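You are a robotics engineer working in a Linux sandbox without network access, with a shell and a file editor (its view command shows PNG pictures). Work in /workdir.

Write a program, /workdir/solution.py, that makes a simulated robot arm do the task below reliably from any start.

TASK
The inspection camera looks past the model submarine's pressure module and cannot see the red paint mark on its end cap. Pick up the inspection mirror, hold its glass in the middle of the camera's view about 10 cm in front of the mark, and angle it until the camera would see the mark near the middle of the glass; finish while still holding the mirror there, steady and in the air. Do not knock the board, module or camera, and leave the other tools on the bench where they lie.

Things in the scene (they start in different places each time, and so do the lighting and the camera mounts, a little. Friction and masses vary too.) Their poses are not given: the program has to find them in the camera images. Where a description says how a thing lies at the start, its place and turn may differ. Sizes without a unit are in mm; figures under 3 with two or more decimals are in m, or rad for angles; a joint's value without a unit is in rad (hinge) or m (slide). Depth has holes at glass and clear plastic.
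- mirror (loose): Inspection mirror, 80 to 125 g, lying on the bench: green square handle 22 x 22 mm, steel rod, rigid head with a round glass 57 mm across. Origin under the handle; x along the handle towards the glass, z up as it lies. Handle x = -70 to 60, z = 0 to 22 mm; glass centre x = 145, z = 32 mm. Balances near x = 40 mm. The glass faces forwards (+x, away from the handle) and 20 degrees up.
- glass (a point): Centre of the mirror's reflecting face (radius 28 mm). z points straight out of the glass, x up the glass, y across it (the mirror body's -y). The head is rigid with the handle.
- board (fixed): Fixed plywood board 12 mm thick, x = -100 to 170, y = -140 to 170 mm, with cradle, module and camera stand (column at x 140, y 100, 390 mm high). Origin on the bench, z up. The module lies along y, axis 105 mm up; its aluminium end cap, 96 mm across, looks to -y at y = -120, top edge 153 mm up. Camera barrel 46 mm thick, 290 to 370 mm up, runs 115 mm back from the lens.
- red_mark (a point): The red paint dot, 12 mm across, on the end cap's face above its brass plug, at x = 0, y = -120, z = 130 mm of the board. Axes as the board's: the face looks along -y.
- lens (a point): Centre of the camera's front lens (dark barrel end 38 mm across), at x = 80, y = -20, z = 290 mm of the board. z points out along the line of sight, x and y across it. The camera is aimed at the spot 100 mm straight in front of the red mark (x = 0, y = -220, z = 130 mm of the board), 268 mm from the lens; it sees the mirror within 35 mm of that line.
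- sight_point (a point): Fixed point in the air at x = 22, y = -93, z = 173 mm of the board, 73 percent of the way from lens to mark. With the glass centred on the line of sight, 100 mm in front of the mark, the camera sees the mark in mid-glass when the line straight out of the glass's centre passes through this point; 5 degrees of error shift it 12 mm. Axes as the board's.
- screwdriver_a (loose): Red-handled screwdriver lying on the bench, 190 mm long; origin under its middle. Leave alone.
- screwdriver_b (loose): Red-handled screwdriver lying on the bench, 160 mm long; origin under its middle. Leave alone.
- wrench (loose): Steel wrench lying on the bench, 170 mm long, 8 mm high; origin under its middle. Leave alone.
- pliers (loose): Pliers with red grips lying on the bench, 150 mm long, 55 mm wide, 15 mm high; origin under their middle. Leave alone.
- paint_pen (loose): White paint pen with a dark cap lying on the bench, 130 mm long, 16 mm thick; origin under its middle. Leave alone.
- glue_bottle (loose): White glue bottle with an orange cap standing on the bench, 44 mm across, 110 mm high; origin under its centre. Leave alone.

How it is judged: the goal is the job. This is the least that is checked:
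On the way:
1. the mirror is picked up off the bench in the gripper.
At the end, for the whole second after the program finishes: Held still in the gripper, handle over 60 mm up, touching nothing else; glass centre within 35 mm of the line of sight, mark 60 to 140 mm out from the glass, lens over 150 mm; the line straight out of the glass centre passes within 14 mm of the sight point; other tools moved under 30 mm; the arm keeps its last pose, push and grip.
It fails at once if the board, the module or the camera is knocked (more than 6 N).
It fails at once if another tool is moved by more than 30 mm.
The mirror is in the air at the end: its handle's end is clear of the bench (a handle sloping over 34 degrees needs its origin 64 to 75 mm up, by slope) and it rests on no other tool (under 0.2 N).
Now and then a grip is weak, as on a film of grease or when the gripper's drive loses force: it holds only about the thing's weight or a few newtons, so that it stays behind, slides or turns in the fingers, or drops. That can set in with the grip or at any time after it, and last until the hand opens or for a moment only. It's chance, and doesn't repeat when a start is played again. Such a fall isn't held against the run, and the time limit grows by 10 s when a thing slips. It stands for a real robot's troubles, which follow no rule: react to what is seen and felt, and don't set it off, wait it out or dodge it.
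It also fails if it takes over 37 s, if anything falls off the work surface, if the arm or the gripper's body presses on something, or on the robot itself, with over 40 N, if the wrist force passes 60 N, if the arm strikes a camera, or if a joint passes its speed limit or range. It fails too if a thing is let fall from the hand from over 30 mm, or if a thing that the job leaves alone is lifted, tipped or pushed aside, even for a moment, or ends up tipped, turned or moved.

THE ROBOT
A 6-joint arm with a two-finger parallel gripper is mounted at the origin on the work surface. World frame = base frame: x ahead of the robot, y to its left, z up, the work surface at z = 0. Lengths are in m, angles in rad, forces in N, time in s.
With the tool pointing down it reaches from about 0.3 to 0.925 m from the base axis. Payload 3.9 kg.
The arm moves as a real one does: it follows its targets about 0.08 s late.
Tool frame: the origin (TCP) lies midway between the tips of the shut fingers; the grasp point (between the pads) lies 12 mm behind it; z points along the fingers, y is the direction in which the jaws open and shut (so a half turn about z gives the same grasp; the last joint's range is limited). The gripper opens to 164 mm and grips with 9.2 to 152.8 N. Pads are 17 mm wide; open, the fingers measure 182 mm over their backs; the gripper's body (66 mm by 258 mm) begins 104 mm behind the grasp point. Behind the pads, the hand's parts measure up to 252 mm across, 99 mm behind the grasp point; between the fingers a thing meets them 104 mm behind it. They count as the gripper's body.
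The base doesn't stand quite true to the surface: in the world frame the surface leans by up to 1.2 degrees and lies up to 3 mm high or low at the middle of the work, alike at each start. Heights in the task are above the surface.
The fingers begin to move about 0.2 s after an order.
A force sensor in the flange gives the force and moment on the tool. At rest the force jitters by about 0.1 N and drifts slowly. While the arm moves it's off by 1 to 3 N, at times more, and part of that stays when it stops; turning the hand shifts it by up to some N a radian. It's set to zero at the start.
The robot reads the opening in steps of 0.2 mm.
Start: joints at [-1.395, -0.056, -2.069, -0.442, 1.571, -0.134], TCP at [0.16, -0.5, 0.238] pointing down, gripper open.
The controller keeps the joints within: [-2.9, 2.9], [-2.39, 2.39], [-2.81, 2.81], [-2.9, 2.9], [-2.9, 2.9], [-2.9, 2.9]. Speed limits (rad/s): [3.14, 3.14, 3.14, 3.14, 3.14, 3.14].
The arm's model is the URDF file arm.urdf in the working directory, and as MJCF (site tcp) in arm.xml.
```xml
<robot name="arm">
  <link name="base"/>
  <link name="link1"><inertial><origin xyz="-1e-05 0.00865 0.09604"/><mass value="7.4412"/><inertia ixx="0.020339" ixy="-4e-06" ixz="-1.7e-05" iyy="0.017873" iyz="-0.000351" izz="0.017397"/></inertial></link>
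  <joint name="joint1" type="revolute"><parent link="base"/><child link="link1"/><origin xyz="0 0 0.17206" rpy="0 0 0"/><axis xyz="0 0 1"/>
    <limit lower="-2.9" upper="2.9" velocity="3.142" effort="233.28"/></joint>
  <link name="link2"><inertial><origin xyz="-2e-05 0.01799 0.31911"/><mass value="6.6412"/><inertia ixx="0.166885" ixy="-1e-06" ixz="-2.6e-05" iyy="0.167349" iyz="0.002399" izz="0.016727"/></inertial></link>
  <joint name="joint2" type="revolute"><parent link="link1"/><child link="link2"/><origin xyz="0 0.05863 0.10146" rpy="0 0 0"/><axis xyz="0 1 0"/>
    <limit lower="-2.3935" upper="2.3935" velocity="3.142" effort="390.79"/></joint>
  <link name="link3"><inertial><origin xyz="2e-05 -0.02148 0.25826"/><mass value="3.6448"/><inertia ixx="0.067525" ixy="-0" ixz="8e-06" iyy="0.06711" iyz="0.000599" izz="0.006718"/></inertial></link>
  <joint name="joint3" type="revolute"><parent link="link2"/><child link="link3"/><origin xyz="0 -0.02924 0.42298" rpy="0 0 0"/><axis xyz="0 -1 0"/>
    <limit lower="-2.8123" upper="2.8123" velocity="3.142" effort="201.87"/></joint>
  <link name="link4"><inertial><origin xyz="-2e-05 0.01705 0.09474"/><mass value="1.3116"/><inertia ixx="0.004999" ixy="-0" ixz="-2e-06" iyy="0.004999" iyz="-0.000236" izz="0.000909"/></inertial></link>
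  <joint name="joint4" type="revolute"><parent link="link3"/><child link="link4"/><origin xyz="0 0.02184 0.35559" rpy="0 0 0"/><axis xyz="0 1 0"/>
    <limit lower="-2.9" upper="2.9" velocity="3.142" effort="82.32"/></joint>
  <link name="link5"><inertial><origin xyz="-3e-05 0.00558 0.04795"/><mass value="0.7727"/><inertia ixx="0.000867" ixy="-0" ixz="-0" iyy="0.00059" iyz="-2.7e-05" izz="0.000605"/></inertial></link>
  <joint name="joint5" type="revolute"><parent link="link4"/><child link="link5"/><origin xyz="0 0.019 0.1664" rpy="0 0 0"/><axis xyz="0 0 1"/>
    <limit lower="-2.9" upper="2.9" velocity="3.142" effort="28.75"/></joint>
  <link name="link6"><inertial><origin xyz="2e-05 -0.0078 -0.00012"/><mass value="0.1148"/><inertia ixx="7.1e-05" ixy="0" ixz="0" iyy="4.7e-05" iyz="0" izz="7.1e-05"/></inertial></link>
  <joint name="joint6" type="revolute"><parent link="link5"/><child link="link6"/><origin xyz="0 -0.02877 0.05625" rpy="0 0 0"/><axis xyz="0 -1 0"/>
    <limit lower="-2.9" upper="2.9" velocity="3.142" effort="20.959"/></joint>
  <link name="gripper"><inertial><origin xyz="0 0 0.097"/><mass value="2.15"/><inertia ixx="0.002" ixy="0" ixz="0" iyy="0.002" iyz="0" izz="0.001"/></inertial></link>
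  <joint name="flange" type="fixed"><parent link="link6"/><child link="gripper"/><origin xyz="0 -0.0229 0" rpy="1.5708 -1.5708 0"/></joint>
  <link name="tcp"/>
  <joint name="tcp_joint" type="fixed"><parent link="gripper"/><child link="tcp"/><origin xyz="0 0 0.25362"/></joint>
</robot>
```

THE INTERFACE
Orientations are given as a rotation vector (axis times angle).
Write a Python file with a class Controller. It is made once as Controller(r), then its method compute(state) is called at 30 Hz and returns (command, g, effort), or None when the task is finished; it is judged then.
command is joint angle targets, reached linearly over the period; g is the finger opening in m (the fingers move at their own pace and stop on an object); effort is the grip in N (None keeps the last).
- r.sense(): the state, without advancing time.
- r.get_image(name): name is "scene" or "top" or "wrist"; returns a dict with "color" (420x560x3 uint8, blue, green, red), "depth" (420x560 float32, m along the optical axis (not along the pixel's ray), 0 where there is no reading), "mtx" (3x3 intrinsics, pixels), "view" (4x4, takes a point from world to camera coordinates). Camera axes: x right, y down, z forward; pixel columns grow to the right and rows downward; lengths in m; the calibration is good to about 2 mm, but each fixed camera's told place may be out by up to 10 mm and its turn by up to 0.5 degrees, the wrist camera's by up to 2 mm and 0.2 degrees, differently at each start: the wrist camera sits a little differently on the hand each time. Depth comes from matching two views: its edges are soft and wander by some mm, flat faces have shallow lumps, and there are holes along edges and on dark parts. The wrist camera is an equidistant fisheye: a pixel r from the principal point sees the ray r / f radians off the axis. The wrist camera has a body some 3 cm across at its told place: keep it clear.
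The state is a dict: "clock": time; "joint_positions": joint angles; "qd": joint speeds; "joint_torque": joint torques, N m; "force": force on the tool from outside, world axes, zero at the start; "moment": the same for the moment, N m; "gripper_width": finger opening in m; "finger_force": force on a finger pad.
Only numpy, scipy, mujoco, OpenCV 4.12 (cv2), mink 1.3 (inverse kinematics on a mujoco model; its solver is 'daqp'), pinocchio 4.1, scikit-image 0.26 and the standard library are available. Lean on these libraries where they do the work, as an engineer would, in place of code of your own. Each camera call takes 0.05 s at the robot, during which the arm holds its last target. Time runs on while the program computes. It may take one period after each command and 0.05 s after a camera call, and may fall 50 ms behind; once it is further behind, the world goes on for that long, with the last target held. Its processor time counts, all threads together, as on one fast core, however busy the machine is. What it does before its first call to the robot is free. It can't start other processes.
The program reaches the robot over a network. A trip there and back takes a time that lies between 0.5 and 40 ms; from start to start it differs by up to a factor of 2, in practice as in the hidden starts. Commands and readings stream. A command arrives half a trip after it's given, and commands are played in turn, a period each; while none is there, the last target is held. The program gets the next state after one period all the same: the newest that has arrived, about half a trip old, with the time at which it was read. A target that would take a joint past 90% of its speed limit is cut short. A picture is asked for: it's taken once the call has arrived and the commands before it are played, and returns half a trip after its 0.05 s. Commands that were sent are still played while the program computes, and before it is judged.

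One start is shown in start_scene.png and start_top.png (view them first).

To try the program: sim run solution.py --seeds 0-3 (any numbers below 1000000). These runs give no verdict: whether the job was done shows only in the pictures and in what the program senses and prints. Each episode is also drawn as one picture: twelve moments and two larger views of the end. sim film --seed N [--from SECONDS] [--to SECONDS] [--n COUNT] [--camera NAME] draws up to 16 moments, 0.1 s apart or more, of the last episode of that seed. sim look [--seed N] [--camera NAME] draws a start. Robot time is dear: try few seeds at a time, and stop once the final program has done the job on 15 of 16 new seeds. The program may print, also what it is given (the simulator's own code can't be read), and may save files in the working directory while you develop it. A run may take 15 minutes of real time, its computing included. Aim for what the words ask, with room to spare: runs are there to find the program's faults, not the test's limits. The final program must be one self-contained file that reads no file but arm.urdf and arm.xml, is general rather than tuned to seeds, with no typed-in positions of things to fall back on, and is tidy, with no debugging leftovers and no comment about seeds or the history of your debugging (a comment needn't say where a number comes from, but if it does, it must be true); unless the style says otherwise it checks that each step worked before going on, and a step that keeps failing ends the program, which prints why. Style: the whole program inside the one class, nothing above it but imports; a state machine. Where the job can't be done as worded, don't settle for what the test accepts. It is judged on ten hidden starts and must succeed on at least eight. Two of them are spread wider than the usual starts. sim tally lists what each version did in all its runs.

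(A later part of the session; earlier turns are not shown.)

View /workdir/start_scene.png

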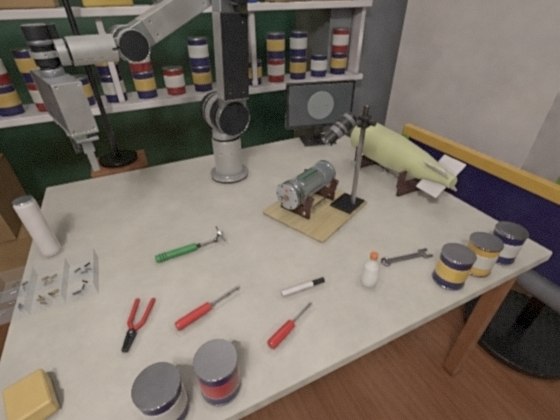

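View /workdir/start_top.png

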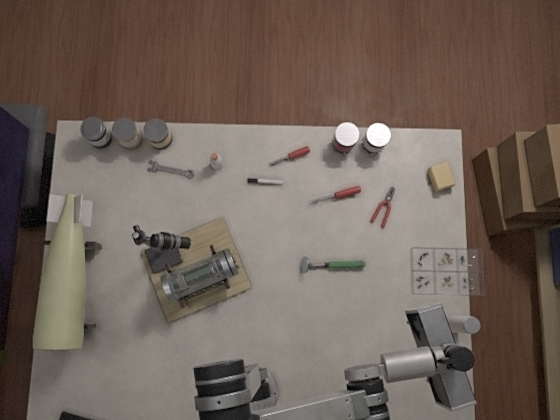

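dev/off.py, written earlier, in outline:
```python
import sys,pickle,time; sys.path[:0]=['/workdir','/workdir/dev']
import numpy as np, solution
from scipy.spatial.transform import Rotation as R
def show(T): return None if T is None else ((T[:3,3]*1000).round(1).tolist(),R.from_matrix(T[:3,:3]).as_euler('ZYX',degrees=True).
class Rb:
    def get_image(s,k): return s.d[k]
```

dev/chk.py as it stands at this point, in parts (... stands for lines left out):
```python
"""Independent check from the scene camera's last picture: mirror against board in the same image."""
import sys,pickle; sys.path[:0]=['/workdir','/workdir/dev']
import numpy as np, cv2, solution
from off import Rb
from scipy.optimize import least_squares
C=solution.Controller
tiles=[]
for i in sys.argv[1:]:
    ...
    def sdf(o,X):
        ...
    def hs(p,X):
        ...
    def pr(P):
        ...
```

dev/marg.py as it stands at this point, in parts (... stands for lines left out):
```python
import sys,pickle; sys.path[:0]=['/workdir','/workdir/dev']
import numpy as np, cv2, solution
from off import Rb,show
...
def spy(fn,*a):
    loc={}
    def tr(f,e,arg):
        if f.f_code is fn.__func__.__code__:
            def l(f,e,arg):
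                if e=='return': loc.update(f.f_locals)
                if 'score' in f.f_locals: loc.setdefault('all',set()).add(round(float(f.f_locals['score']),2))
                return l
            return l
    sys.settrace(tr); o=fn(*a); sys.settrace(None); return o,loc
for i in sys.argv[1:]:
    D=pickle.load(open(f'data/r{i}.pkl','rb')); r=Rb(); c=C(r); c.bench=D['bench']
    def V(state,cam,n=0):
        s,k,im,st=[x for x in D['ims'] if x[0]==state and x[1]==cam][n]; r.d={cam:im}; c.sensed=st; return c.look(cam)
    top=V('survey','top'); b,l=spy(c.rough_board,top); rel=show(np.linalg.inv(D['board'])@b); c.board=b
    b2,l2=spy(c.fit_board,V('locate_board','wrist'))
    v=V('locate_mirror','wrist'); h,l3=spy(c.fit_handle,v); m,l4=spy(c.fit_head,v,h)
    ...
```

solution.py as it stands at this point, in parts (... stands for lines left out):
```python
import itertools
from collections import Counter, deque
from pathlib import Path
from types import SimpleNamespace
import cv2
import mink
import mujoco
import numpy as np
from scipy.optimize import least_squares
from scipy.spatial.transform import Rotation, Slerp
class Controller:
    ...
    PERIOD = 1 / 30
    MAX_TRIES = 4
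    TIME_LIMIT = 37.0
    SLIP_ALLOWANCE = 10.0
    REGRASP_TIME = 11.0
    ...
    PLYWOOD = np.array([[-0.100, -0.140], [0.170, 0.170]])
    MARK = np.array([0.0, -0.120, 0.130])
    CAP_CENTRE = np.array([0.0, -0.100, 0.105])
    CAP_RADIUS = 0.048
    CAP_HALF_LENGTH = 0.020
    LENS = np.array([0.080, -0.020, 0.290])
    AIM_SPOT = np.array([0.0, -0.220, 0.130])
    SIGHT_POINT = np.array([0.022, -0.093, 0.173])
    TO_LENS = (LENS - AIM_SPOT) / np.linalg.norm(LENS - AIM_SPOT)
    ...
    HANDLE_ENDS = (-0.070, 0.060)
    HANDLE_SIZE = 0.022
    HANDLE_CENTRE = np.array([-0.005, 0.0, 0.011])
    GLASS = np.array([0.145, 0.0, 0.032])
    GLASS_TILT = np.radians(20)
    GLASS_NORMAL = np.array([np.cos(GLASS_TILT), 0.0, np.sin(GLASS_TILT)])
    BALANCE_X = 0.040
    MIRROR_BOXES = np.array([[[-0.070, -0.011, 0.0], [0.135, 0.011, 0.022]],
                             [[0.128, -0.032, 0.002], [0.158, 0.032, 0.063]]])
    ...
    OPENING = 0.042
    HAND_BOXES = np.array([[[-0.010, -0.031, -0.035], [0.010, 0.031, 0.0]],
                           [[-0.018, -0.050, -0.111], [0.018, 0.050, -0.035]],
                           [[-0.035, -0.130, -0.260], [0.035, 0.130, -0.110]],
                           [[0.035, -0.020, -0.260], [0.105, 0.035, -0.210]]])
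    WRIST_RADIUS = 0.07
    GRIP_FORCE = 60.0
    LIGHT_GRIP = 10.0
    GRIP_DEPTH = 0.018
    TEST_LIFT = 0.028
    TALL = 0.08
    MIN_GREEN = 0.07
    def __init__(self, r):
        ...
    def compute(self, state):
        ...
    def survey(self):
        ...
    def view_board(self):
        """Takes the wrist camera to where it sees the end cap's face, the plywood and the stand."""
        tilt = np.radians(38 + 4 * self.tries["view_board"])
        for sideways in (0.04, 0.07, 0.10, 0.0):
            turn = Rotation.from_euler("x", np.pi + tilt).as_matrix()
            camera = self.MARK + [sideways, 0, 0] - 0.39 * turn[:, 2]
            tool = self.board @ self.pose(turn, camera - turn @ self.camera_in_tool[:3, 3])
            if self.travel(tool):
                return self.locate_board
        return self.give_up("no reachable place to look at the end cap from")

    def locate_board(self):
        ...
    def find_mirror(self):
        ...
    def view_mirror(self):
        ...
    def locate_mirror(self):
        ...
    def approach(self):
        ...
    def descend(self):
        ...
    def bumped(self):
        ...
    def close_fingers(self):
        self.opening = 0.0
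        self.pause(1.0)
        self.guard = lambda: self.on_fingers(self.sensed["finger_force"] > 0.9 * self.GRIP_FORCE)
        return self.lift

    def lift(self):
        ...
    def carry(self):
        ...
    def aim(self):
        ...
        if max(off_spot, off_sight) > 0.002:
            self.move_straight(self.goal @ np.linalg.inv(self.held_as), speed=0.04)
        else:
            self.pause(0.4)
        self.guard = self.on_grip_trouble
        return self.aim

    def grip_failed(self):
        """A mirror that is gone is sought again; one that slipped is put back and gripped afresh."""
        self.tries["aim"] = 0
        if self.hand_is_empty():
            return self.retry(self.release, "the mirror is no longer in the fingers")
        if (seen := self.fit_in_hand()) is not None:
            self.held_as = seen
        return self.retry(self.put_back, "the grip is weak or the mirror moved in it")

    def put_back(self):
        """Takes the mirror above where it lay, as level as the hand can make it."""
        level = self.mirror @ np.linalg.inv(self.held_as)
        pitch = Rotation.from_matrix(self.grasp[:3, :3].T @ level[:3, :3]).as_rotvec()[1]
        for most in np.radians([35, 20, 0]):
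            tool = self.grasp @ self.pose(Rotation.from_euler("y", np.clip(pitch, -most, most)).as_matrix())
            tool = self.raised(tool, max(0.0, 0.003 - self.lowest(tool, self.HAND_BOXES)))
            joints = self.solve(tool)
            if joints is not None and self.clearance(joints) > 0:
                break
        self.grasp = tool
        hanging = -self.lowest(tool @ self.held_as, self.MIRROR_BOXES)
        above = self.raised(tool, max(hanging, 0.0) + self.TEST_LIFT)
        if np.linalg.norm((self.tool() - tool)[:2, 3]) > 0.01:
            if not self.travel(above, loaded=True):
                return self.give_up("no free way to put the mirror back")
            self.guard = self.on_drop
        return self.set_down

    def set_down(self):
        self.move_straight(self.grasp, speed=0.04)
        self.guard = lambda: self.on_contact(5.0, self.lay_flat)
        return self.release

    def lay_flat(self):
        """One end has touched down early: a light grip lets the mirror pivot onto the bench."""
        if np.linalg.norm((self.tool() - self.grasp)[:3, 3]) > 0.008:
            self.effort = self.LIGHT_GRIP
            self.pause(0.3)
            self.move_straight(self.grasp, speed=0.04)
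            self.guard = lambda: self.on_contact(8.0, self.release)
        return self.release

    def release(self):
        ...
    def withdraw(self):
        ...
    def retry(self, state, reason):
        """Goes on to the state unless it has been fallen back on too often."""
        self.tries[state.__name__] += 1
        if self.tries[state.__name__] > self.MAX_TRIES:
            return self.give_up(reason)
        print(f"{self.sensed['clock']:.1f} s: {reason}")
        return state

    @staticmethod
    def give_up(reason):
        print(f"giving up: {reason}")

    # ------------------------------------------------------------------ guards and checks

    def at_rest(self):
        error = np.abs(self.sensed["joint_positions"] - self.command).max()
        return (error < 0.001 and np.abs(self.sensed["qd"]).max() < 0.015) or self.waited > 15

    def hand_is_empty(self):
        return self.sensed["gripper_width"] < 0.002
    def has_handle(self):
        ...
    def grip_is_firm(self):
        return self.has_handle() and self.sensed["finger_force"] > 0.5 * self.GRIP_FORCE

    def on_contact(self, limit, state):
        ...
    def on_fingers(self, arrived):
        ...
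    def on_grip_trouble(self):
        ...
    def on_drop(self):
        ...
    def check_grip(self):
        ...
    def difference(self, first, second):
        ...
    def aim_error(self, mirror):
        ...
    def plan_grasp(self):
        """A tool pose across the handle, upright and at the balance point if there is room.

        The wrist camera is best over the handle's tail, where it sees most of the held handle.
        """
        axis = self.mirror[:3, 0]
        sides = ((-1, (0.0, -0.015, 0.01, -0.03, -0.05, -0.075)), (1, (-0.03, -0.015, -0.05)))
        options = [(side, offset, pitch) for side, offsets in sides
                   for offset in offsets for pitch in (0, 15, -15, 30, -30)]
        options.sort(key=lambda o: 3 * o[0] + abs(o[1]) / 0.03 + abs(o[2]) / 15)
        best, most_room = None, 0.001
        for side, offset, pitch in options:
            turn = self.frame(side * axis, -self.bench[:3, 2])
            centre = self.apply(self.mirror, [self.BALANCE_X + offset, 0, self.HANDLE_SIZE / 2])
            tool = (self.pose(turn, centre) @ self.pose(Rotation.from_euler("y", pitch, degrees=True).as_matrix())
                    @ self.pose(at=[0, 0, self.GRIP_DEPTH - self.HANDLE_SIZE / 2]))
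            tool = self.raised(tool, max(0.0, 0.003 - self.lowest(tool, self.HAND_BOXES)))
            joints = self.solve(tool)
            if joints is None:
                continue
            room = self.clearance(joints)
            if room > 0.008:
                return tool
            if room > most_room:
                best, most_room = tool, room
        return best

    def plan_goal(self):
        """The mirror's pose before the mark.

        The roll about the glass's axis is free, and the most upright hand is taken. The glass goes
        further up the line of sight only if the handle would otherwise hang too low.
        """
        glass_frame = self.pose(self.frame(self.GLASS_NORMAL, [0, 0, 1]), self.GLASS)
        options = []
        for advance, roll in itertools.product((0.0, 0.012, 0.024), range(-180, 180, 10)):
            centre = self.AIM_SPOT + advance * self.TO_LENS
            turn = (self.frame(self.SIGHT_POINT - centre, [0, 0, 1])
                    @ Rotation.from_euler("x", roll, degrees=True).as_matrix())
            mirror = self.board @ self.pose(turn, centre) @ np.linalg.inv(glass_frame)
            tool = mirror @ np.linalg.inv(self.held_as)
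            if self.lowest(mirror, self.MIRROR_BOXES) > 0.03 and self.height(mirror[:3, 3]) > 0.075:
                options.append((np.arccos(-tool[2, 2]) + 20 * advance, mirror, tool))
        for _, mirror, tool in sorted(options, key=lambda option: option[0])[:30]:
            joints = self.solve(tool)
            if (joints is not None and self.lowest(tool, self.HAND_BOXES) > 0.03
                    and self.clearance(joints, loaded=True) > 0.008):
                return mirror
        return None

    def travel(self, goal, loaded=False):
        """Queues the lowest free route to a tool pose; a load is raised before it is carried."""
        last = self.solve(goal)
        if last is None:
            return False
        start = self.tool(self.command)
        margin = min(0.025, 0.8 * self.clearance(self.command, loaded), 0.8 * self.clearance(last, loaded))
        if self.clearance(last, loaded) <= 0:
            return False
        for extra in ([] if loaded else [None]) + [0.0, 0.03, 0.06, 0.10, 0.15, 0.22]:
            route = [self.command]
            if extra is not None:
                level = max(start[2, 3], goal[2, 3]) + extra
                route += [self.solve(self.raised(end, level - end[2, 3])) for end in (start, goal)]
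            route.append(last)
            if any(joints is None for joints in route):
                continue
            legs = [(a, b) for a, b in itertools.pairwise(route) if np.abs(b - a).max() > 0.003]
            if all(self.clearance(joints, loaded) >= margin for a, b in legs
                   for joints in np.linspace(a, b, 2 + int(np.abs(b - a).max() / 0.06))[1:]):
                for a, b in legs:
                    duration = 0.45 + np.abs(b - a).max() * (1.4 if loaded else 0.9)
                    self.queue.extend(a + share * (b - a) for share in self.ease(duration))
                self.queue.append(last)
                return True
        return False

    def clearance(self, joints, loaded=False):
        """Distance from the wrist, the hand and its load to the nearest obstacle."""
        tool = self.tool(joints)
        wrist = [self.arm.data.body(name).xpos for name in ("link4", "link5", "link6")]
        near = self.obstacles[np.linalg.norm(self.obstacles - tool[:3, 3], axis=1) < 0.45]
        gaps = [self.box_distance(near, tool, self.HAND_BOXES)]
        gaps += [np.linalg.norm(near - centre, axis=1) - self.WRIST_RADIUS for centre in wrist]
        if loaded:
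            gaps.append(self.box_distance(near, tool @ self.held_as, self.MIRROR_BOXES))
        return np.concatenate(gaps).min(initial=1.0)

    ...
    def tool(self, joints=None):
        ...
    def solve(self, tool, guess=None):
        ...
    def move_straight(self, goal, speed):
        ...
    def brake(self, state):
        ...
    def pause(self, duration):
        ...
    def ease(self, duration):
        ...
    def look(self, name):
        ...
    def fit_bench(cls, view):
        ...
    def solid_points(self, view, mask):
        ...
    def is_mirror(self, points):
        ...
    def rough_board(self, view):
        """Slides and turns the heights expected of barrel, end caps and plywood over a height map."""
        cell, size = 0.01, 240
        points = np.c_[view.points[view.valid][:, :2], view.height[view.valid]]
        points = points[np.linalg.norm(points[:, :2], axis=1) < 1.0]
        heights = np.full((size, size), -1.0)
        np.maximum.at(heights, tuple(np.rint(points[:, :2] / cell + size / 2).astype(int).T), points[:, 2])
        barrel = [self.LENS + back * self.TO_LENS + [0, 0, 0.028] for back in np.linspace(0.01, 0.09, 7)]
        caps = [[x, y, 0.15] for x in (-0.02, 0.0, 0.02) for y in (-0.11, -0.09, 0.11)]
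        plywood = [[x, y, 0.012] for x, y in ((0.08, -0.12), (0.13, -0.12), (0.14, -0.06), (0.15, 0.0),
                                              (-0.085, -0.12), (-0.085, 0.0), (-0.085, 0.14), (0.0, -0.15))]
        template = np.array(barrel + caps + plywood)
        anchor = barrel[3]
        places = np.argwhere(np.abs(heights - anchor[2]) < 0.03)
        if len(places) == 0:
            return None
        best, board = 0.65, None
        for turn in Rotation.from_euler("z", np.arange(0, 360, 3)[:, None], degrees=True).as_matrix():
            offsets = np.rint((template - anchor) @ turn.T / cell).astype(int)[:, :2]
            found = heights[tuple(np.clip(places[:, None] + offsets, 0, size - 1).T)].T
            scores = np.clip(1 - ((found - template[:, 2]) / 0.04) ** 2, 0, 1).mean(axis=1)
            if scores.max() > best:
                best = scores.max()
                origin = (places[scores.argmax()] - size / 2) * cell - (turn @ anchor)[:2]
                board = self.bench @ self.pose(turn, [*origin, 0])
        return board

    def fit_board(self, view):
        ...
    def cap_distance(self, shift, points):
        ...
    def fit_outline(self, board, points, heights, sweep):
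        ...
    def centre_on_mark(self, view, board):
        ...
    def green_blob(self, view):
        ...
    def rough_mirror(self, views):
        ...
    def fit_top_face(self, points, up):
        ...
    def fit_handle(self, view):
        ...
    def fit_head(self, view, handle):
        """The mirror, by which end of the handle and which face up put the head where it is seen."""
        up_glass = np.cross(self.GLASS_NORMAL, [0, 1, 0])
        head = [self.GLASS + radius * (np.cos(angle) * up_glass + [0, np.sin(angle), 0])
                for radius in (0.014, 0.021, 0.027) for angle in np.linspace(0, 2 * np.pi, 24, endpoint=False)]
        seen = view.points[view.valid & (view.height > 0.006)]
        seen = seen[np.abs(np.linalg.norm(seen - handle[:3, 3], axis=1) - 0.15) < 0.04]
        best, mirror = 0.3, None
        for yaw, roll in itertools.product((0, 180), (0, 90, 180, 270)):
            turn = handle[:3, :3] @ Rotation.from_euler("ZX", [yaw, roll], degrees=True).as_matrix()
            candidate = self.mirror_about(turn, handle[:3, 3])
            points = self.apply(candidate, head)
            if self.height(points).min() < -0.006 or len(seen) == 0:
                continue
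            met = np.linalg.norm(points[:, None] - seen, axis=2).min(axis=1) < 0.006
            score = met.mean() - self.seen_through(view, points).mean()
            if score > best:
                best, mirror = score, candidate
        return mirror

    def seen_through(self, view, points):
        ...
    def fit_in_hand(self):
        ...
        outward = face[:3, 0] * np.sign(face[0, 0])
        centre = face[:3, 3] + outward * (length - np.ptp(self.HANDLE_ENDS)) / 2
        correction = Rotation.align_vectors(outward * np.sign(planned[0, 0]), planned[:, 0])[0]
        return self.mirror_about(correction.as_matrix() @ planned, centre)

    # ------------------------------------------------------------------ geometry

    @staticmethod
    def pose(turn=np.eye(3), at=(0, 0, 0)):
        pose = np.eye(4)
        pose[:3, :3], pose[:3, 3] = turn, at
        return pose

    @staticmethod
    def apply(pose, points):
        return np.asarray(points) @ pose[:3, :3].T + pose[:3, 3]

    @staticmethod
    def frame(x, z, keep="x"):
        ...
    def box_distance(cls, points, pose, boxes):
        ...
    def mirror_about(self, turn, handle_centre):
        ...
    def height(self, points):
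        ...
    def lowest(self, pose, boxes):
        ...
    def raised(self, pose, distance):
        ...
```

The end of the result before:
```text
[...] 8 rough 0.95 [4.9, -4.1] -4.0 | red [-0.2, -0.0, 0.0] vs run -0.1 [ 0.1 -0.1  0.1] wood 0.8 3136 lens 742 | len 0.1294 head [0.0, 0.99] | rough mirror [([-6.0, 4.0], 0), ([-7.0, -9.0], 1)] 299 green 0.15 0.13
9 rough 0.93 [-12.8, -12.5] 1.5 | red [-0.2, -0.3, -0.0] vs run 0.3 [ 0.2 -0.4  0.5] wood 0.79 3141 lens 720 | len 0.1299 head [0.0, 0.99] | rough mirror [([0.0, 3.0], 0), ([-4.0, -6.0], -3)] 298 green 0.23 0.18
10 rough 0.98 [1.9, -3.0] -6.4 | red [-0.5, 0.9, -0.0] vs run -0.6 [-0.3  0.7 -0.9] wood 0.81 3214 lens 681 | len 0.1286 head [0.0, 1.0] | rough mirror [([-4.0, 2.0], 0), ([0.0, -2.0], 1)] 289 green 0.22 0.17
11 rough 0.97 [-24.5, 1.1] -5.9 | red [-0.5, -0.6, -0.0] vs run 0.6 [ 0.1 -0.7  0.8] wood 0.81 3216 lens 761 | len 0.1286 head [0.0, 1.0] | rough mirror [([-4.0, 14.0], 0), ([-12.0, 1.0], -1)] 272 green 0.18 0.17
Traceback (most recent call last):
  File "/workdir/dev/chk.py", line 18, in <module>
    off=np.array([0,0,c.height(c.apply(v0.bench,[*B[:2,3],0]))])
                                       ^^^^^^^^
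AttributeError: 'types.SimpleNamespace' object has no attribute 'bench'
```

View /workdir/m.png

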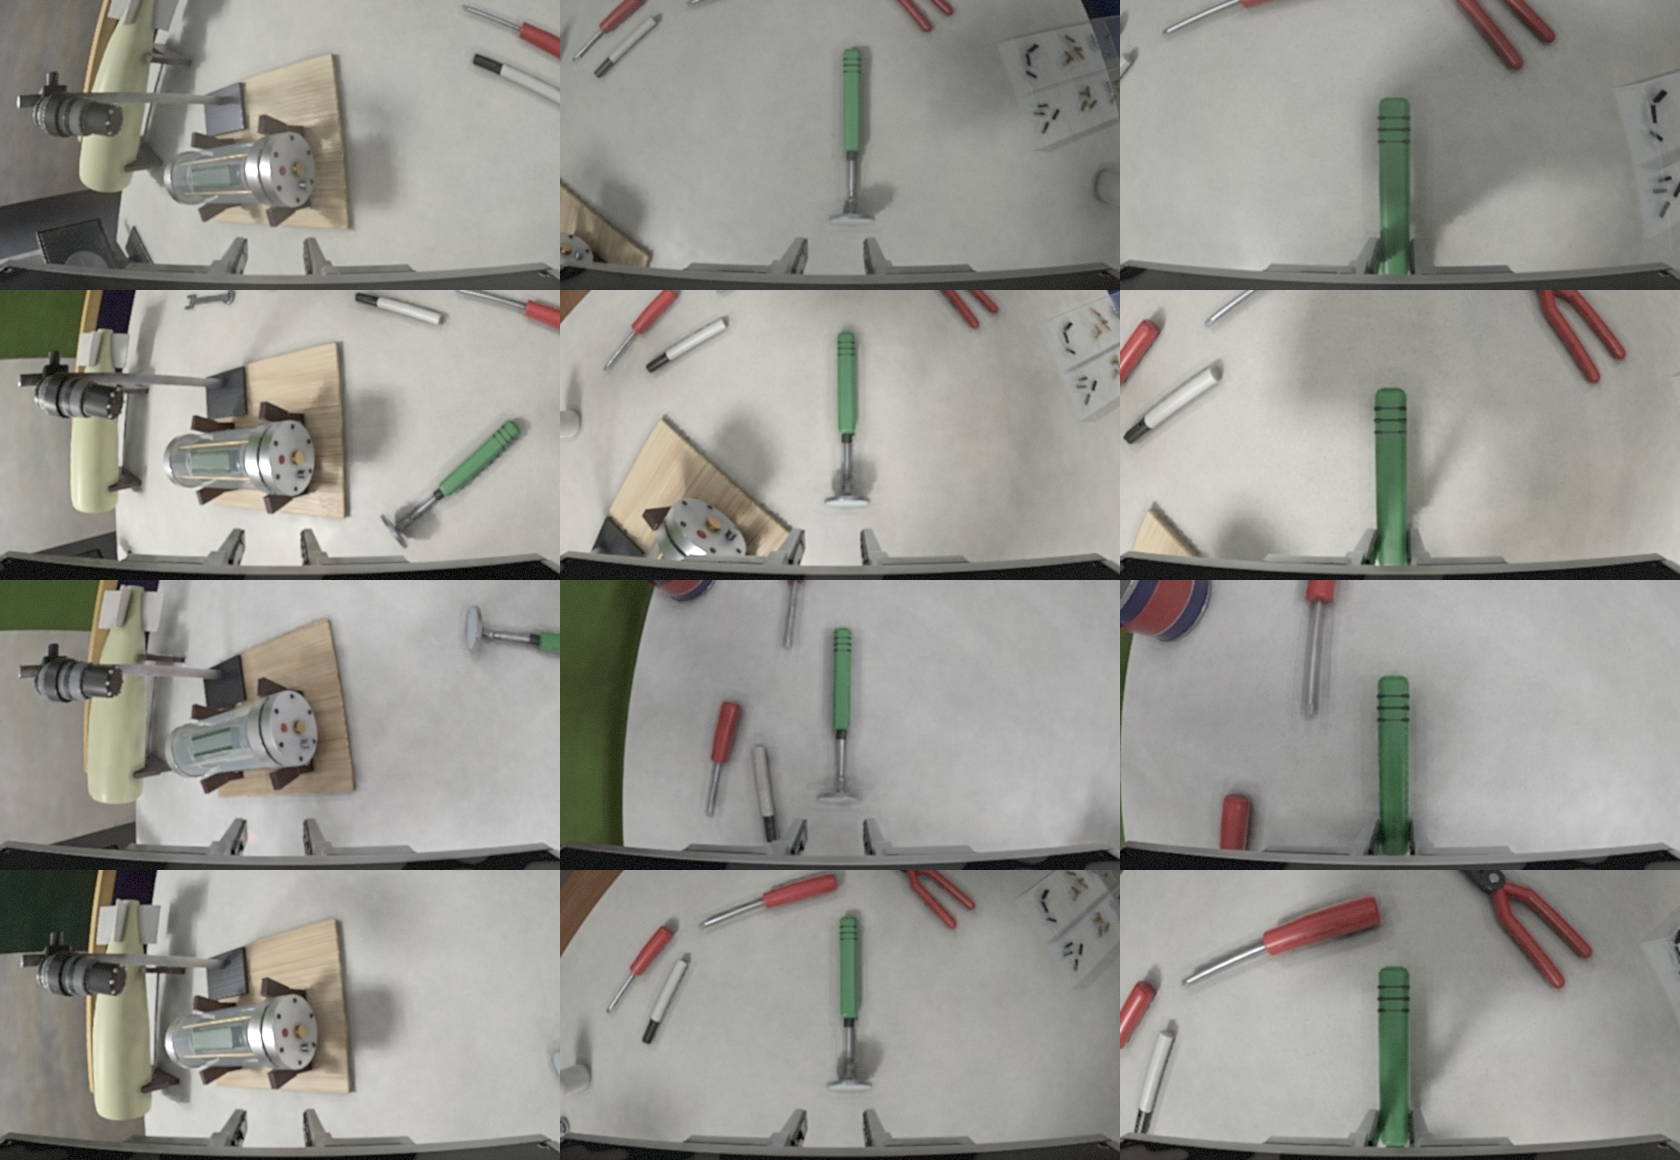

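```bash
cd /workdir; sed -i 's/v0.bench/c.fit_bench(v0)/' dev/chk.py; python dev/chk.py 4 5 6 7 8 9 10 11
cat > dev/inj.py <<'E'
import sys; sys.path[:0]=['/workdir','/workdir/dev']
import numpy as np, log
from scipy.spatial.transform import Rotation as R
def rot(s,ax,deg): return s.pose(at=[0,0,-.007])@s.pose(R.from_euler(ax,deg,degrees=True).as_matrix())@s.pose(at=[0,0,.007])
class Turn(log.Controller):
    A=50; done=False
    def plan_grasp(s):
        g=super().plan_grasp()
        if s.done: return g
        s.g0=g; return s.raised(g@rot(s,'y',s.A),.003)
    def lift(s):
        if s.done: return super().lift()
        s.done=True; s.gripped_as=s.held_as=np.linalg.inv(s.g0)@s.mirror
        s.move_straight(s.raised(s.grasp,.12),.15); s.grasp=s.g0; return s.t2
    def t2(s):
        s.move_straight(s.pose(at=[-.03,.03,.12])@s.g0,.1); return s.carry
class Drop(log.Controller):
    k=0
    def compute(s,st):
        o=super().compute(st)
        if o is not None and s.state.__name__=='carry' and s.k<5: s.k+=1; return o[0],.03,o[2]
        return o
class Tip(log.Controller):
    A=50; done=False
    def carry(s):
        if s.done: return super().carry()
        s.done=True; s.move_straight(s.raised(s.grasp,.031)@rot(s,'x',s.A),.05); return s.release
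class Flip(log.Controller):
    def solve(s,T,guess=None):
        if s.state.__name__=='approach' and T[:3,0]@s.mirror[:3,0]<0: return None
        return super().solve(T,guess)
E
mk(){ printf "import sys; sys.path[:0]=['/workdir/dev']\nimport inj\nclass Controller(inj.$2):\n    A=$3\n" > dev/i_$1.py; }
mk tp Turn 52; mk tn Turn -52; mk drop Drop 0; mk tip Tip 50; mk flip Flip 0
sim run dev/i_tp.py --seeds 20; sim run dev/i_tn.py --seeds 21;  sim run dev/i_drop.py --seeds 22; sim run dev/i_tip.py --seeds 7; sim run dev/i_flip.py --seeds 23
```

View /workdir/m.png

```text
4 cam offset [ 0. -0. -7.] handle seen minus believed (y,z) mm [0.4 0.6] n 174
5 cam offset [-7.  1.  6.] handle seen minus believed (y,z) mm [-1.1  0.4] n 189
6 cam offset [1. 7. 0.] handle seen minus believed (y,z) mm [ 1.4 -5.1] n 104
7 cam offset [ 0. -4. -6.] handle seen minus believed (y,z) mm [0.6 0. ] n 133
8 cam offset [  9.  -6. -10.] handle seen minus believed (y,z) mm [4.5 2.4] n 178
9 cam offset [-6. -3.  3.] handle seen minus believed (y,z) mm [-3.6 -2. ] n 224
10 cam offset [1. 3. 5.] handle seen minus believed (y,z) mm [ 2.4 -3.8] n 139
11 cam offset [-7. -4. -1.] handle seen minus believed (y,z) mm [ 0.9 -0.3] n 131
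seed 20: stopped at 6.52 s: the arm or the gripper's body pressed on something with over 40 N (arm forearm on table_c0) (6.52 s, 0.08 s of it while the program computed)
  peaks (forces smoothed over 0.04 s; joint_speed as a share of its limit): {'wrist_N': 4.01, 'joint_speed': 0.53}
  printed:
       board ([350.3, 235.6, 6.1], [24.0, -0.55, 0.59]) -> ([354.3, 250.5, 6.1], [29.79, -0.67, 0.48])
       mirror ([547.4, -391.9, -1.7], [165.03, 0.12, -0.77]) grasp (([40.0, 0.0, 4.0], [-180.0, 0.0, -180.0]), np.float64(0.044))
seed 20 drawn, picture: /workdir/pics/film_17_20.png
1 run
seed 21: ran (23.99 s, 0.09 s of it while the program computed)
  peaks (forces smoothed over 0.04 s; joint_speed as a share of its limit): {'wrist_N': 5.65, 'joint_speed': 0.53}
  printed:
       board ([392.8, 288.7, 3.6], [15.0, -0.28, 0.55]) -> ([388.9, 288.4, 5.6], [17.4, -0.65, 0.43])
       mirror ([550.6, -295.2, -0.7], [79.65, -0.71, -0.09]) grasp (([40.0, 0.0, 4.0], [-180.0, 0.0, -180.0]), np.float64(0.099))
       9.7 in hand ([37.2, -0.0, -32.2], [180.0, -51.26, 180.0]) 60.0 0.02163 [ 0.8 -1.  -0.8]
       9.7 in hand ([37.1, -0.0, -32.2], [180.0, -51.09, 180.0]) 60.0 0.02163 [ 0.8 -1.  -0.8]
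    9.7 s: the grip is weak or the mirror moved in it
       mirror ([550.6, -299.4, -0.8], [80.12, -0.68, -0.09]) grasp (([40.0, -0.0, 4.0], [-180.0, 0.0, -180.0]), np.float64(0.063))
       19.4 in hand ([40.1, 0.0, 3.1], [-180.0, 0.13, -180.0]) 60.0 0.02163 [ 0.5 -1.3 -0.3]
       20.1 in hand ([40.0, 0.0, 3.1], [-180.0, 0.13, -180.0]) 60.0 0.02163 [ 0.6 -0.9 -0.9]
       22.0 in hand ([40.1, 0.0, 3.0], [-180.0, 0.12, -180.0]) 60.0 0.02163 [ 0.6 -0.3 -1.1]
       22.5 in hand ([40.0, 0.0, 3.1], [-180.0, 0.07, -180.0]) 60.0 0.02163 [ 0.9 -0.7 -1.5]
    holding the mirror: glass 0.2 mm from its place, its axis 0.2 mm from the sight point
       locate_board@0.0 locate_mirror@1.6 descend@4.3 close_fingers@5.6 lift@6.5 t2@7.0 carry@8.0 set_down@9.7 release@11.9 lay_flat@12.8 release@13.2 withdraw@14.1 find_mirror@14.7 locate_mirror@15.8 descend@17.0 close_fingers@18.0 lift@18.9 carry@19.4 aim@20.1 END@22.5
       saved 12
seed 21 drawn, picture: /workdir/pics/film_18_21.png
1 run
seed 22: ran (18.67 s, 0.09 s of it while the program computed)
  peaks (forces smoothed over 0.04 s; joint_speed as a share of its limit): {'wrist_N': 26.45, 'joint_speed': 0.43}
  printed:
       board ([463.3, 191.5, 1.8], [27.0, -0.46, 0.38]) -> ([480.7, 209.0, 4.6], [33.2, -0.87, 0.32])
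       mirror ([533.0, -353.4, -2.2], [150.37, 0.19, -0.7]) grasp (([40.0, -0.0, 4.0], [180.0, 0.0, 180.0]), np.float64(0.133))
       5.7 in hand ([39.4, -0.0, 3.5], [180.0, 0.23, 180.0]) 60.0 0.02163 [ 1.7 -1.1  0.5]
       6.3 in hand ([37.9, -0.0, 22.2], [180.0, 0.39, 180.0]) 0.6 0.009064 [3.3 0.4 2.1]
    6.3 s: the grip is weak or the mirror moved in it
       mirror ([534.0, -351.8, -2.1], [151.74, 0.12, -0.7]) grasp (([40.0, -0.0, 4.0], [180.0, 0.0, 180.0]), np.float64(0.13))
       13.0 in hand ([38.8, -0.0, 3.5], [-180.0, 0.12, -180.0]) 60.0 0.02163 [ 1.6 -1.2  0.4]
       13.7 in hand ([38.8, -0.0, 3.6], [-180.0, 0.14, -180.0]) 60.0 0.02163 [ 1.4 -1.2 -0.5]
       16.7 in hand ([38.8, -0.0, 3.6], [-180.0, 0.12, -180.0]) 60.0 0.02163 [ 0.  -0.5 -0.6]
       17.2 in hand ([39.2, -0.0, 3.6], [-180.0, 0.12, -180.0]) 60.0 0.02163 [-0.4 -0.6 -0.6]
    holding the mirror: glass 0.4 mm from its place, its axis 0.1 mm from the sight point
       locate_board@0.0 locate_mirror@1.7 descend@3.3 close_fingers@4.3 lift@5.2 carry@5.7 grip_failed@6.0 release@6.3 withdraw@7.2 find_mirror@8.4 locate_mirror@9.4 descend@10.5 close_fingers@11.6 lift@12.5 carry@13.0 aim@13.7 END@17.2
       saved 13
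seed 22 drawn, picture: /workdir/pics/film_19_22.png
1 run
seed 7: ran (19.2 s, 0.08 s of it while the program computed)
  peaks (forces smoothed over 0.04 s; joint_speed as a share of its limit): {'wrist_N': 3.97, 'joint_speed': 0.44}
  printed:
       board ([452.8, 298.7, 5.0], [15.0, -0.34, 0.68]) -> ([449.9, 300.8, 5.9], [21.39, -0.66, 0.46])
       mirror ([533.8, -348.4, -2.5], [149.07, 0.06, -0.68]) grasp (([40.0, 0.0, 4.0], [180.0, 0.0, 180.0]), np.float64(0.107))
       5.6 in hand ([40.1, 0.0, 2.7], [180.0, 0.33, 180.0]) 60.0 0.02163 [-2.3  1.8  0.5]
       mirror ([538.0, -339.6, -2.4], [152.18, 0.06, -0.69]) grasp (([40.0, 0.0, 4.0], [-180.0, 0.0, -180.0]), np.float64(0.111))
       13.1 in hand ([40.0, -0.0, 2.7], [180.0, 0.28, 180.0]) 60.0 0.02163 [-2.3  2.2  0.5]
       13.8 in hand ([39.9, -0.0, 2.8], [180.0, 0.28, 180.0]) 60.0 0.02163 [-2.3  1.7 -0.5]
       17.2 in hand ([40.0, -0.0, 2.7], [180.0, 0.25, 180.0]) 60.0 0.02163 [ 0.3 -0.5 -0.8]
       17.7 in hand ([40.0, -0.0, 2.7], [180.0, 0.27, 180.0]) 60.0 0.02163 [ 0.3 -0.6 -0.9]
    holding the mirror: glass 0.2 mm from its place, its axis 0.1 mm from the sight point
       locate_board@0.0 locate_mirror@1.7 descend@3.1 close_fingers@4.2 lift@5.1 carry@5.6 release@6.3 withdraw@7.8 find_mirror@8.4 locate_mirror@9.2 descend@10.7 close_fingers@11.7 lift@12.6 carry@13.1 aim@13.8 END@17.7
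       saved 14
seed 7 drawn, picture: /workdir/pics/film_20_7.png
1 run
seed 23: ran (13.82 s, 0.16 s of it while the program computed)
  peaks (forces smoothed over 0.04 s; joint_speed as a share of its limit): {'wrist_N': 4.0, 'joint_speed': 0.57}
  printed:
       board ([430.8, 293.3, 6.8], [12.0, -0.29, 0.67]) -> ([428.9, 306.8, 7.3], [18.4, -0.51, 0.48])
       mirror ([507.1, -208.9, 1.4], [90.46, -0.7, -0.26]) grasp (([25.0, 0.0, 4.0], [0.0, 0.0, 180.0]), np.float64(0.11))
       9.2 in hand ([-26.8, -0.0, 2.4], [0.0, -0.73, 180.0]) 60.0 0.02163 [-17.   -1.5  -0.7]
       9.9 in hand ([-26.6, -0.0, 2.4], [0.0, -0.82, 180.0]) 36.2 0.021835999999999998 [-16.9  -1.6  -1.3]
       11.8 in hand ([-26.9, -0.0, 2.2], [0.0, -1.13, 180.0]) 36.2 0.021835999999999998 [-16.5  -2.6  -0.9]
       12.3 in hand ([-26.8, -0.0, 2.2], [0.0, -1.11, 180.0]) 36.2 0.021835999999999998 [-16.8  -3.   -1.1]
    holding the mirror: glass 0.6 mm from its place, its axis 1.1 mm from the sight point
       locate_board@0.0 locate_mirror@1.7 descend@4.2 close_fingers@7.8 lift@8.7 carry@9.2 aim@9.9 END@12.3
       saved 15
seed 23 drawn, picture: /workdir/pics/film_21_23.png
1 run
```

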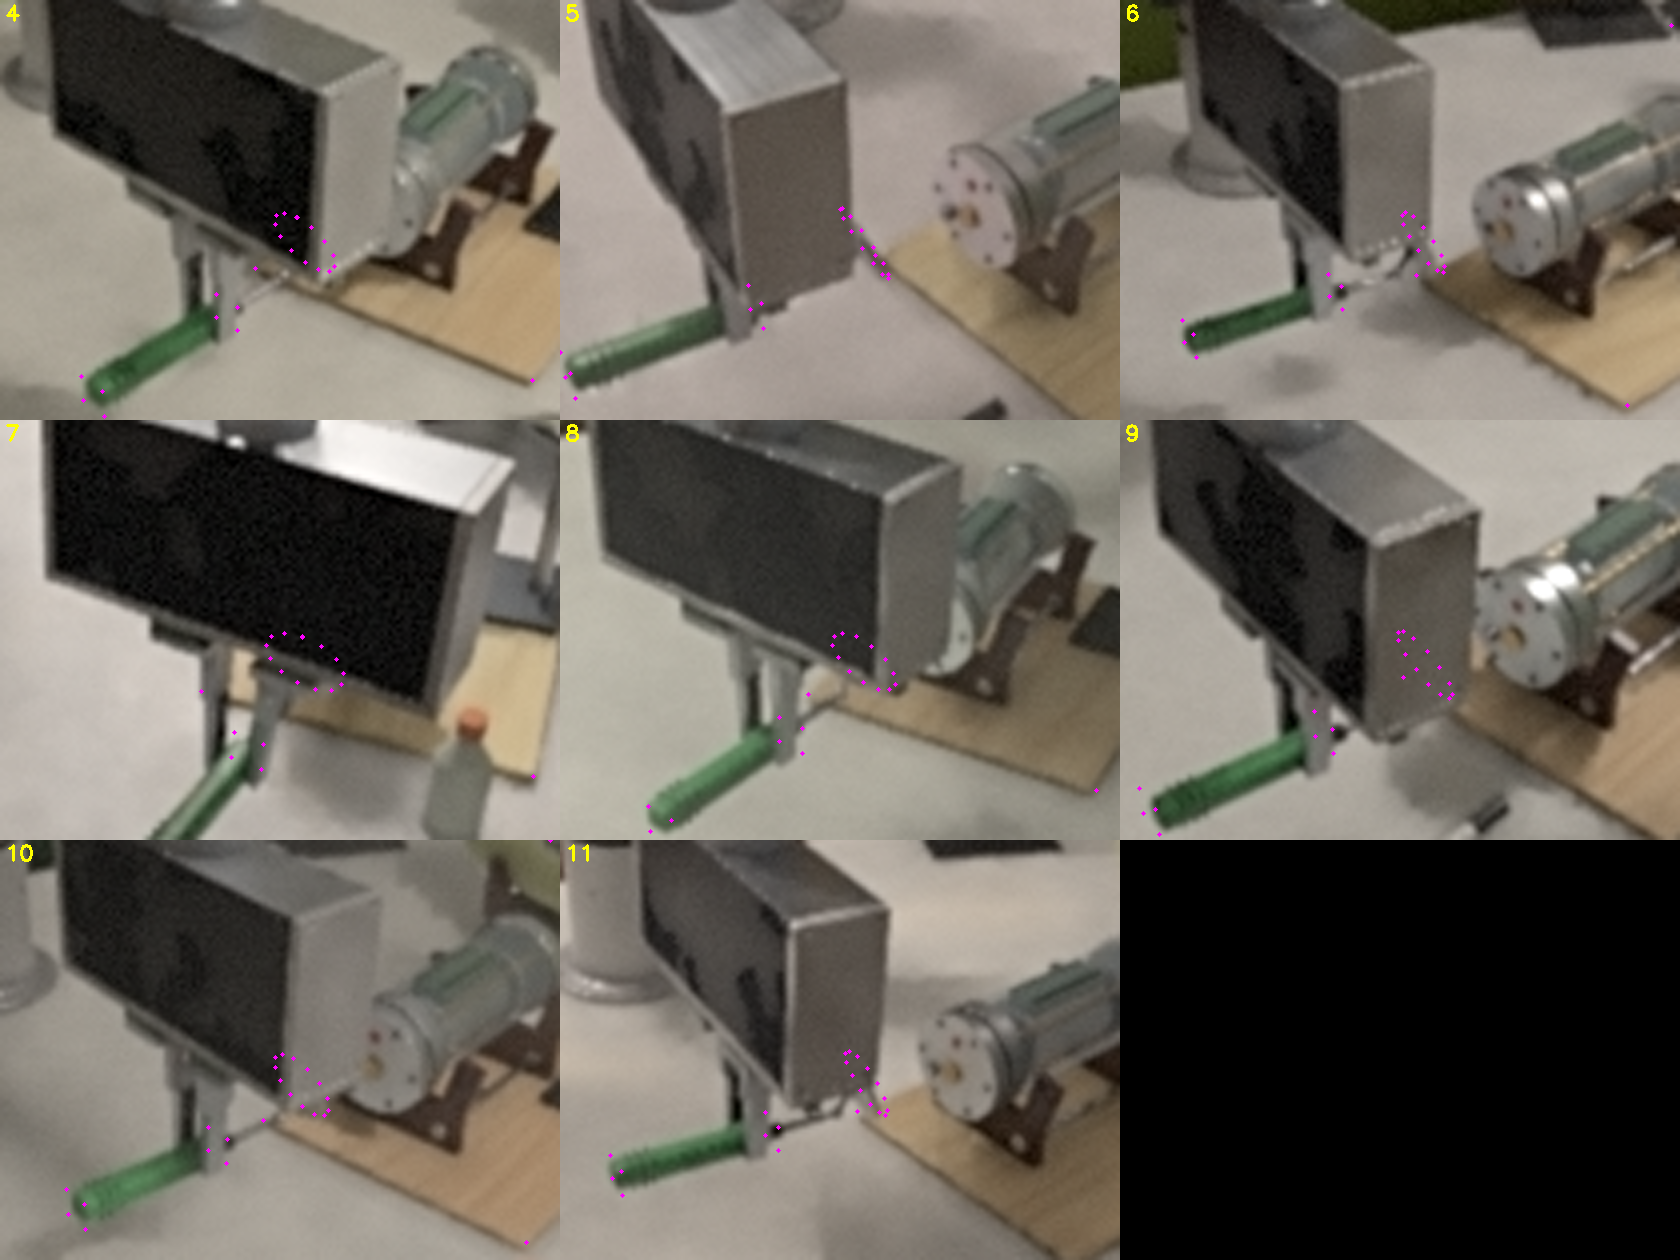

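```bash
cd /workdir; python - <<'E'
import pickle,numpy as np
for i in range(11):
    D=pickle.load(open(f'data/r{i}.pkl','rb')); f=[s['finger_force'] for n,s in D['trace'] if n in('carry','aim')]; print(round(min(f),1),round(max(f),1),end=' | ')
s=open('solution.py').read()
def rep(a,b):
    global s
    assert s.count(a)==1,(s.count(a),a)
    s=s.replace(a,b)
def between(a,b,new):
    global s
    i=s.index(a);j=s.index(b,i);s=s[:i]+new+s[j:]
rep('''        gaps += [np.linalg.norm(near - centre, axis=1) - self.WRIST_RADIUS for centre in wrist]
''','''        gaps += [np.linalg.norm(near - centre, axis=1) - self.WRIST_RADIUS for centre in wrist]
        gaps.append(self.height(np.array(wrist)) - self.WRIST_RADIUS)
''')
rep('''the hand and its load to the nearest obstacle."""''','''the hand and its load to the nearest obstacle, or wrist to bench."""''')
rep('''self.sensed["finger_force"] > 0.5 * self.GRIP_FORCE''','''self.sensed["finger_force"] > 0.85 * self.GRIP_FORCE''')
rep('''self.on_fingers(self.sensed["finger_force"] > 0.9 * self.GRIP_FORCE)''','''self.on_fingers(self.grip_is_firm() or self.hand_is_empty())''')
between("    def grip_failed(self):","    def put_back",'''    def grip_failed(self):
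        """Fingers that have lost the handle are given time to shut, which shows the hand to be empty."""
        self.tries["aim"] = 0
        if not self.has_handle():
            self.pause(0.4)
            self.guard = lambda: self.on_fingers(self.hand_is_empty())
        return self.recover

    def recover(self):
        """A mirror that is gone is sought again; one that slipped is put back and gripped afresh."""
        if self.hand_is_empty():
            return self.retry(self.release, "the mirror is no longer in the fingers")
        if (seen := self.fit_in_hand()) is not None:
            self.held_as = seen
        return self.retry(self.put_back, "the grip is weak or the mirror moved in it")

''')
rep('''        self.move_straight(self.grasp, speed=0.04)
        self.guard = lambda: self.on_contact(5.0, self.lay_flat)
''','''        self.move_straight(self.grasp, speed=0.035)
        self.guard = lambda: self.on_drop() or self.on_contact(5.0, self.lay_flat)
''')
rep('''            self.move_straight(self.grasp, speed=0.04)
            self.guard = lambda: self.on_contact(8.0, self.release)
''','''            self.move_straight(self.grasp, speed=0.035)
            self.guard = lambda: self.on_drop() or self.on_contact(8.0, self.release)
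''')
rep("            if joints is not None and self.clearance(joints) > 0:","            if joints is not None and self.clearance(joints) > min(0.015, 0.8 * room):")
rep("        for most in np.radians([35, 20, 0]):","        room = self.clearance(self.solve(self.grasp))\n        for most in np.radians([35, 20, 0]):")
rep('''        margin = min(0.025, 0.8 * self.clearance(self.command, loaded), 0.8 * self.clearance(last, loaded))
        if self.clearance(last, loaded) <= 0:
            return False
''','''        room = min(self.clearance(self.command, loaded), self.clearance(last, loaded))
        margin = np.clip(0.8 * room, 0.001, 0.025)
''')
between("        options = [(side, offset, pitch)","            joints = self.solve(tool)\n            if joints is None:\n                continue",'''        options = [(side, *rest) for side, offsets in sides
                   for rest in itertools.product(offsets, (0, 15, -15, 30, -30), (0.0, 0.008))]
        options.sort(key=lambda o: 3 * o[0] + abs(o[1]) / 0.03 + abs(o[2]) / 15 + o[3] / 0.003)
        best, most_room = None, 0.001
        for side, offset, pitch, shallower in options:
            turn = self.frame(side * axis, -self.bench[:3, 2]) @ self.turn("y", pitch)
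            centre = self.apply(self.mirror, [self.BALANCE_X + offset, 0, self.HANDLE_SIZE / 2])
            tool = self.pose(turn, centre + (self.GRIP_DEPTH - self.HANDLE_SIZE / 2 - shallower) * turn[:, 2])
            tool = self.raised(tool, max(0.0, 0.003 - self.lowest(tool, self.HAND_BOXES)))
''')
rep('''    @staticmethod
    def apply(''','''    @staticmethod
    def turn(axes, degrees):
        return Rotation.from_euler(axes, degrees, degrees=True).as_matrix()

    @staticmethod
    def apply(''')
rep('''        tilt = np.radians(38 + 4 * self.tries["view_board"])
        for sideways in (0.04, 0.07, 0.10, 0.0):
            turn = Rotation.from_euler("x", np.pi + tilt).as_matrix()
''','''        turn = self.turn("x", 180 + 38 + 4 * self.tries["view_board"])
        for sideways in (0.04, 0.07, 0.10, 0.0):
''')
rep('''.as_rotvec()[1]''','''.as_rotvec(degrees=True)[1]''')
rep('''np.radians([35, 20, 0]):''','''(35, 20, 0):''')
rep('''self.pose(Rotation.from_euler("y", np.clip(pitch, -most, most)).as_matrix())''','''self.pose(self.turn("y", np.clip(pitch, -most, most)))''')
rep('''            turn = (self.frame(self.SIGHT_POINT - centre, [0, 0, 1])
                    @ Rotation.from_euler("x", roll, degrees=True).as_matrix())
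''','''            turn = self.frame(self.SIGHT_POINT - centre, [0, 0, 1]) @ self.turn("x", roll)
''')
rep('''Rotation.from_euler("z", np.arange(0, 360, 3)[:, None], degrees=True).as_matrix()''','''self.turn("z", np.arange(0, 360, 3)[:, None])''')
rep('''            turn = handle[:3, :3] @ Rotation.from_euler("ZX", [yaw, roll], degrees=True).as_matrix()
            candidate = self.mirror_about(turn, handle[:3, 3])
''','''            candidate = self.mirror_about(handle[:3, :3] @ self.turn("ZX", [yaw, roll]), handle[:3, 3])
''')
rep("np.arccos(-tool[2, 2]) +","np.arccos(np.clip(-tool[2, 2], -1, 1)) +")
open('solution.py','w').write(s)
E
cat > dev/synth.py <<'E'
"""Offline: paste a rolled mirror into a recorded wrist picture; sweep board poses through the planner."""
import sys,pickle,itertools,time; sys.path[:0]=['/workdir','/workdir/dev']
import numpy as np, cv2, solution
from off import Rb,show
C=solution.Controller
D=pickle.load(open('data/r10.pkl','rb')); r=Rb(); c=C(r)
def use(state):
    x=[x for x in D['ims'] if x[0]==state]; r.d={k:im for s,k,im,st in x}; c.sensed=dict(x[0][3]); c.command=c.sensed['joint_positions']; c.queue.clear()
use('survey');c.home=c.command;c.survey();use('locate_board');c.locate_board();use('locate_mirror');c.locate_mirror()
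M0=c.mirror.copy(); im0=r.d['wrist']; v=c.look('wrist'); B0=c.board.copy(); tall0=c.tall_things.copy()
g=np.random.default_rng(0)
box=g.uniform([-.07,-.011,0],[.06,.011,.022],(150000,3)); rod=g.uniform([.06,-.003,.008],[.125,.003,.014],(9000,3))
a=g.uniform(0,6.28,(60000,1));rr=.031*np.sqrt(g.uniform(0,1,(60000,1)));up=np.cross(C.GLASS_NORMAL,[0,1,0])
head=C.GLASS+rr*(np.cos(a)*up+np.sin(a)*[0,1,0])-g.uniform(0,.005,(60000,1))*C.GLASS_NORMAL
X=np.vstack([box,rod,head]);col=np.vstack([np.tile([70,120,70],(len(box),1)),np.tile([130,130,130],(len(rod)+len(head),1))])
old=cv2.dilate((c.is_mirror(v.points.reshape(-1,3)).reshape(420,560)&v.valid).astype(np.uint8),np.ones((7,7),np.uint8))>0; old[235:]=0
ray=c.rays['wrist']@v.pose[:3,:3].T; dplane=-c.height(v.pose[:3,3])/(ray@c.bench[:3,2])
for roll,yaw in itertools.product((0,90,-90,180),(0,12)):
    best=None
    for p in np.arange(-20,5,.25):
        T=M0@c.pose(c.turn('ZYX',[yaw,p,roll])); h=c.height(c.apply(T,X[::20])); hh=h[:7500].min(); hd=h[-3000:].min()
        if best is None or abs(hh-hd)<best[0]: best=(abs(hh-hd),c.raised(T,-h.min()))
    T=best[1] if roll else M0@c.pose(c.turn('z',yaw))
    dep=np.where(old,dplane,im0['depth']).astype(np.float32); co=im0['color'].copy(); co[old]=np.median(co[100:200,100:200],axis=(0,1))
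    L=c.apply(np.linalg.inv(v.pose)@T,X); o=np.argsort(-L[:,2]); px=np.rint(cv2.fisheye.projectPoints(L[None],np.zeros(3),np.zeros(3),v.matrix,np.zeros(4))[0][0]).astype(int)[o]
    dep[px[:,1],px[:,0]]=L[o,2]; co[px[:,1],px[:,0]]=col[o]; hole=dep==0; dep=np.where(cv2.dilate(hole.astype(np.uint8),np.ones((5,5)))>0,dep,cv2.GaussianBlur(dep,(5,5),1.0))+g.normal(0,.0005,dep.shape).astype(np.float32); dep[hole]=0
    use('locate_mirror'); r.d={'wrist':dict(im0,depth=dep,color=cv2.GaussianBlur(co,(3,3),0))}; c.mirror=M0; c.tries.clear()
    n=c.locate_mirror().__name__; e=show(np.linalg.inv(T)@c.mirror); n2=c.approach().__name__
    c.held_as=np.linalg.inv(c.grasp)@c.mirror; c.command=c.solve(c.raised(c.grasp,.028)); c.sensed['joint_positions']=c.command; G=c.plan_goal(); tool=G@np.linalg.inv(c.held_as)
    print(roll,yaw,n,n2,'err',e,'goal',show(np.linalg.inv(c.board)@G),'tilt',np.degrees(np.arccos(-tool[2,2])).round(),'low',c.lowest(G,C.MIRROR_BOXES).round(3),c.travel(tool,True))
near=np.linalg.norm(tall0-c.apply(B0,[.03,0,.1]),axis=1)<.33; fix=c.apply(np.linalg.inv(B0),tall0[near&(abs(c.apply(np.linalg.inv(B0),tall0)[:,1])<.17)])
H=np.linalg.inv(M0@c.pose(c.turn('y',180),[.04,0,.004]))@M0; bad=0;N=0;q3=0
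for x,y,yaw in itertools.product((.28,.35,.45,.55,.64),(0,.15,.3,.38),(-15,0,25,50,70)):
    c.board=c.bench@c.pose(c.turn('z',yaw),[x,y,0]); c.obstacles=c.apply(c.board,fix); use('survey'); c.tries.clear()
    n=c.view_board(); qv=c.queue[-1] if c.queue else None; c.held_as=H; G=c.plan_goal(); N+=1
    if qv is not None: q3=min(q3,qv[2])
    if n is None or G is None: print(x,y,yaw,'view',n is not None,'goal',G is not None); bad+=1
print(bad,N,q3)
E
python dev/synth.py
```

```text
60.0 60.0 | 60.0 60.0 | 60.0 60.0 | 60.0 60.0 | 60.0 60.0 | 60.0 60.0 | 60.0 60.0 | 60.0 60.0 | 60.0 60.0 | 60.0 60.0 | 60.0 60.0 | 0 0 approach descend err ([0.5, 0.0, -0.4], [0.14, 0.01, -0.0]) goal ([-24.9, -363.7, 101.9], [80.17, 1.55, -0.0]) tilt 1.0 low 0.099 True
0 12 approach descend err ([0.2, -0.0, -0.4], [0.02, -0.02, -0.04]) goal ([-24.9, -363.7, 101.9], [80.17, 1.55, -0.0]) tilt 1.0 low 0.099 True
90 0 approach descend err ([0.0, -0.4, 0.2], [-0.09, 0.05, 0.01]) goal ([-4.6, -360.9, 83.4], [101.16, -17.3, 83.49]) tilt 19.0 low 0.054 True
90 12 approach descend err ([0.2, -0.4, -0.0], [-0.05, -0.01, -0.04]) goal ([-4.6, -360.9, 83.4], [101.16, -17.3, 83.49]) tilt 19.0 low 0.054 True
-90 0 approach descend err ([-0.0, 0.4, 0.3], [0.01, 0.01, -0.01]) goal ([-43.1, -354.3, 83.4], [59.18, -17.3, -83.49]) tilt 19.0 low 0.053 True
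-90 12 approach descend err ([0.4, 0.3, 0.1], [-0.01, -0.03, -0.03]) goal ([-43.1, -354.3, 83.4], [59.18, -17.3, -83.49]) tilt 19.0 low 0.053 True
180 0 approach descend err ([0.5, 0.3, 0.4], [0.04, -0.09, -0.01]) goal ([-11.4, -338.4, 88.3], [82.25, -34.6, -180.0]) tilt 35.0 low 0.032 True
180 12 approach descend err ([0.6, -0.2, 0.4], [-0.13, -0.04, -0.01]) goal ([-11.4, -338.4, 88.3], [82.25, -34.6, -180.0]) tilt 35.0 low 0.032 True
giving up: no reachable place to look at the end cap from
0.55 0 70 view False goal True
giving up: no reachable place to look at the end cap from
0.55 0.15 70 view False goal True
giving up: no reachable place to look at the end cap from
0.55 0.3 70 view False goal True
giving up: no reachable place to look at the end cap from
0.55 0.38 70 view False goal True
giving up: no reachable place to look at the end cap from
0.64 0 50 view False goal True
giving up: no reachable place to look at the end cap from
0.64 0 70 view False goal True
giving up: no reachable place to look at the end cap from
0.64 0.15 50 view False goal True
giving up: no reachable place to look at the end cap from
0.64 0.15 70 view False goal True
giving up: no reachable place to look at the end cap from
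0.64 0.3 50 view False goal True
giving up: no reachable place to look at the end cap from
0.64 0.3 70 view False goal True
giving up: no reachable place to look at the end cap from
0.64 0.38 50 view False goal True
giving up: no reachable place to look at the end cap from
0.64 0.38 70 view False goal True
12 100 -2.5592936757255336
```

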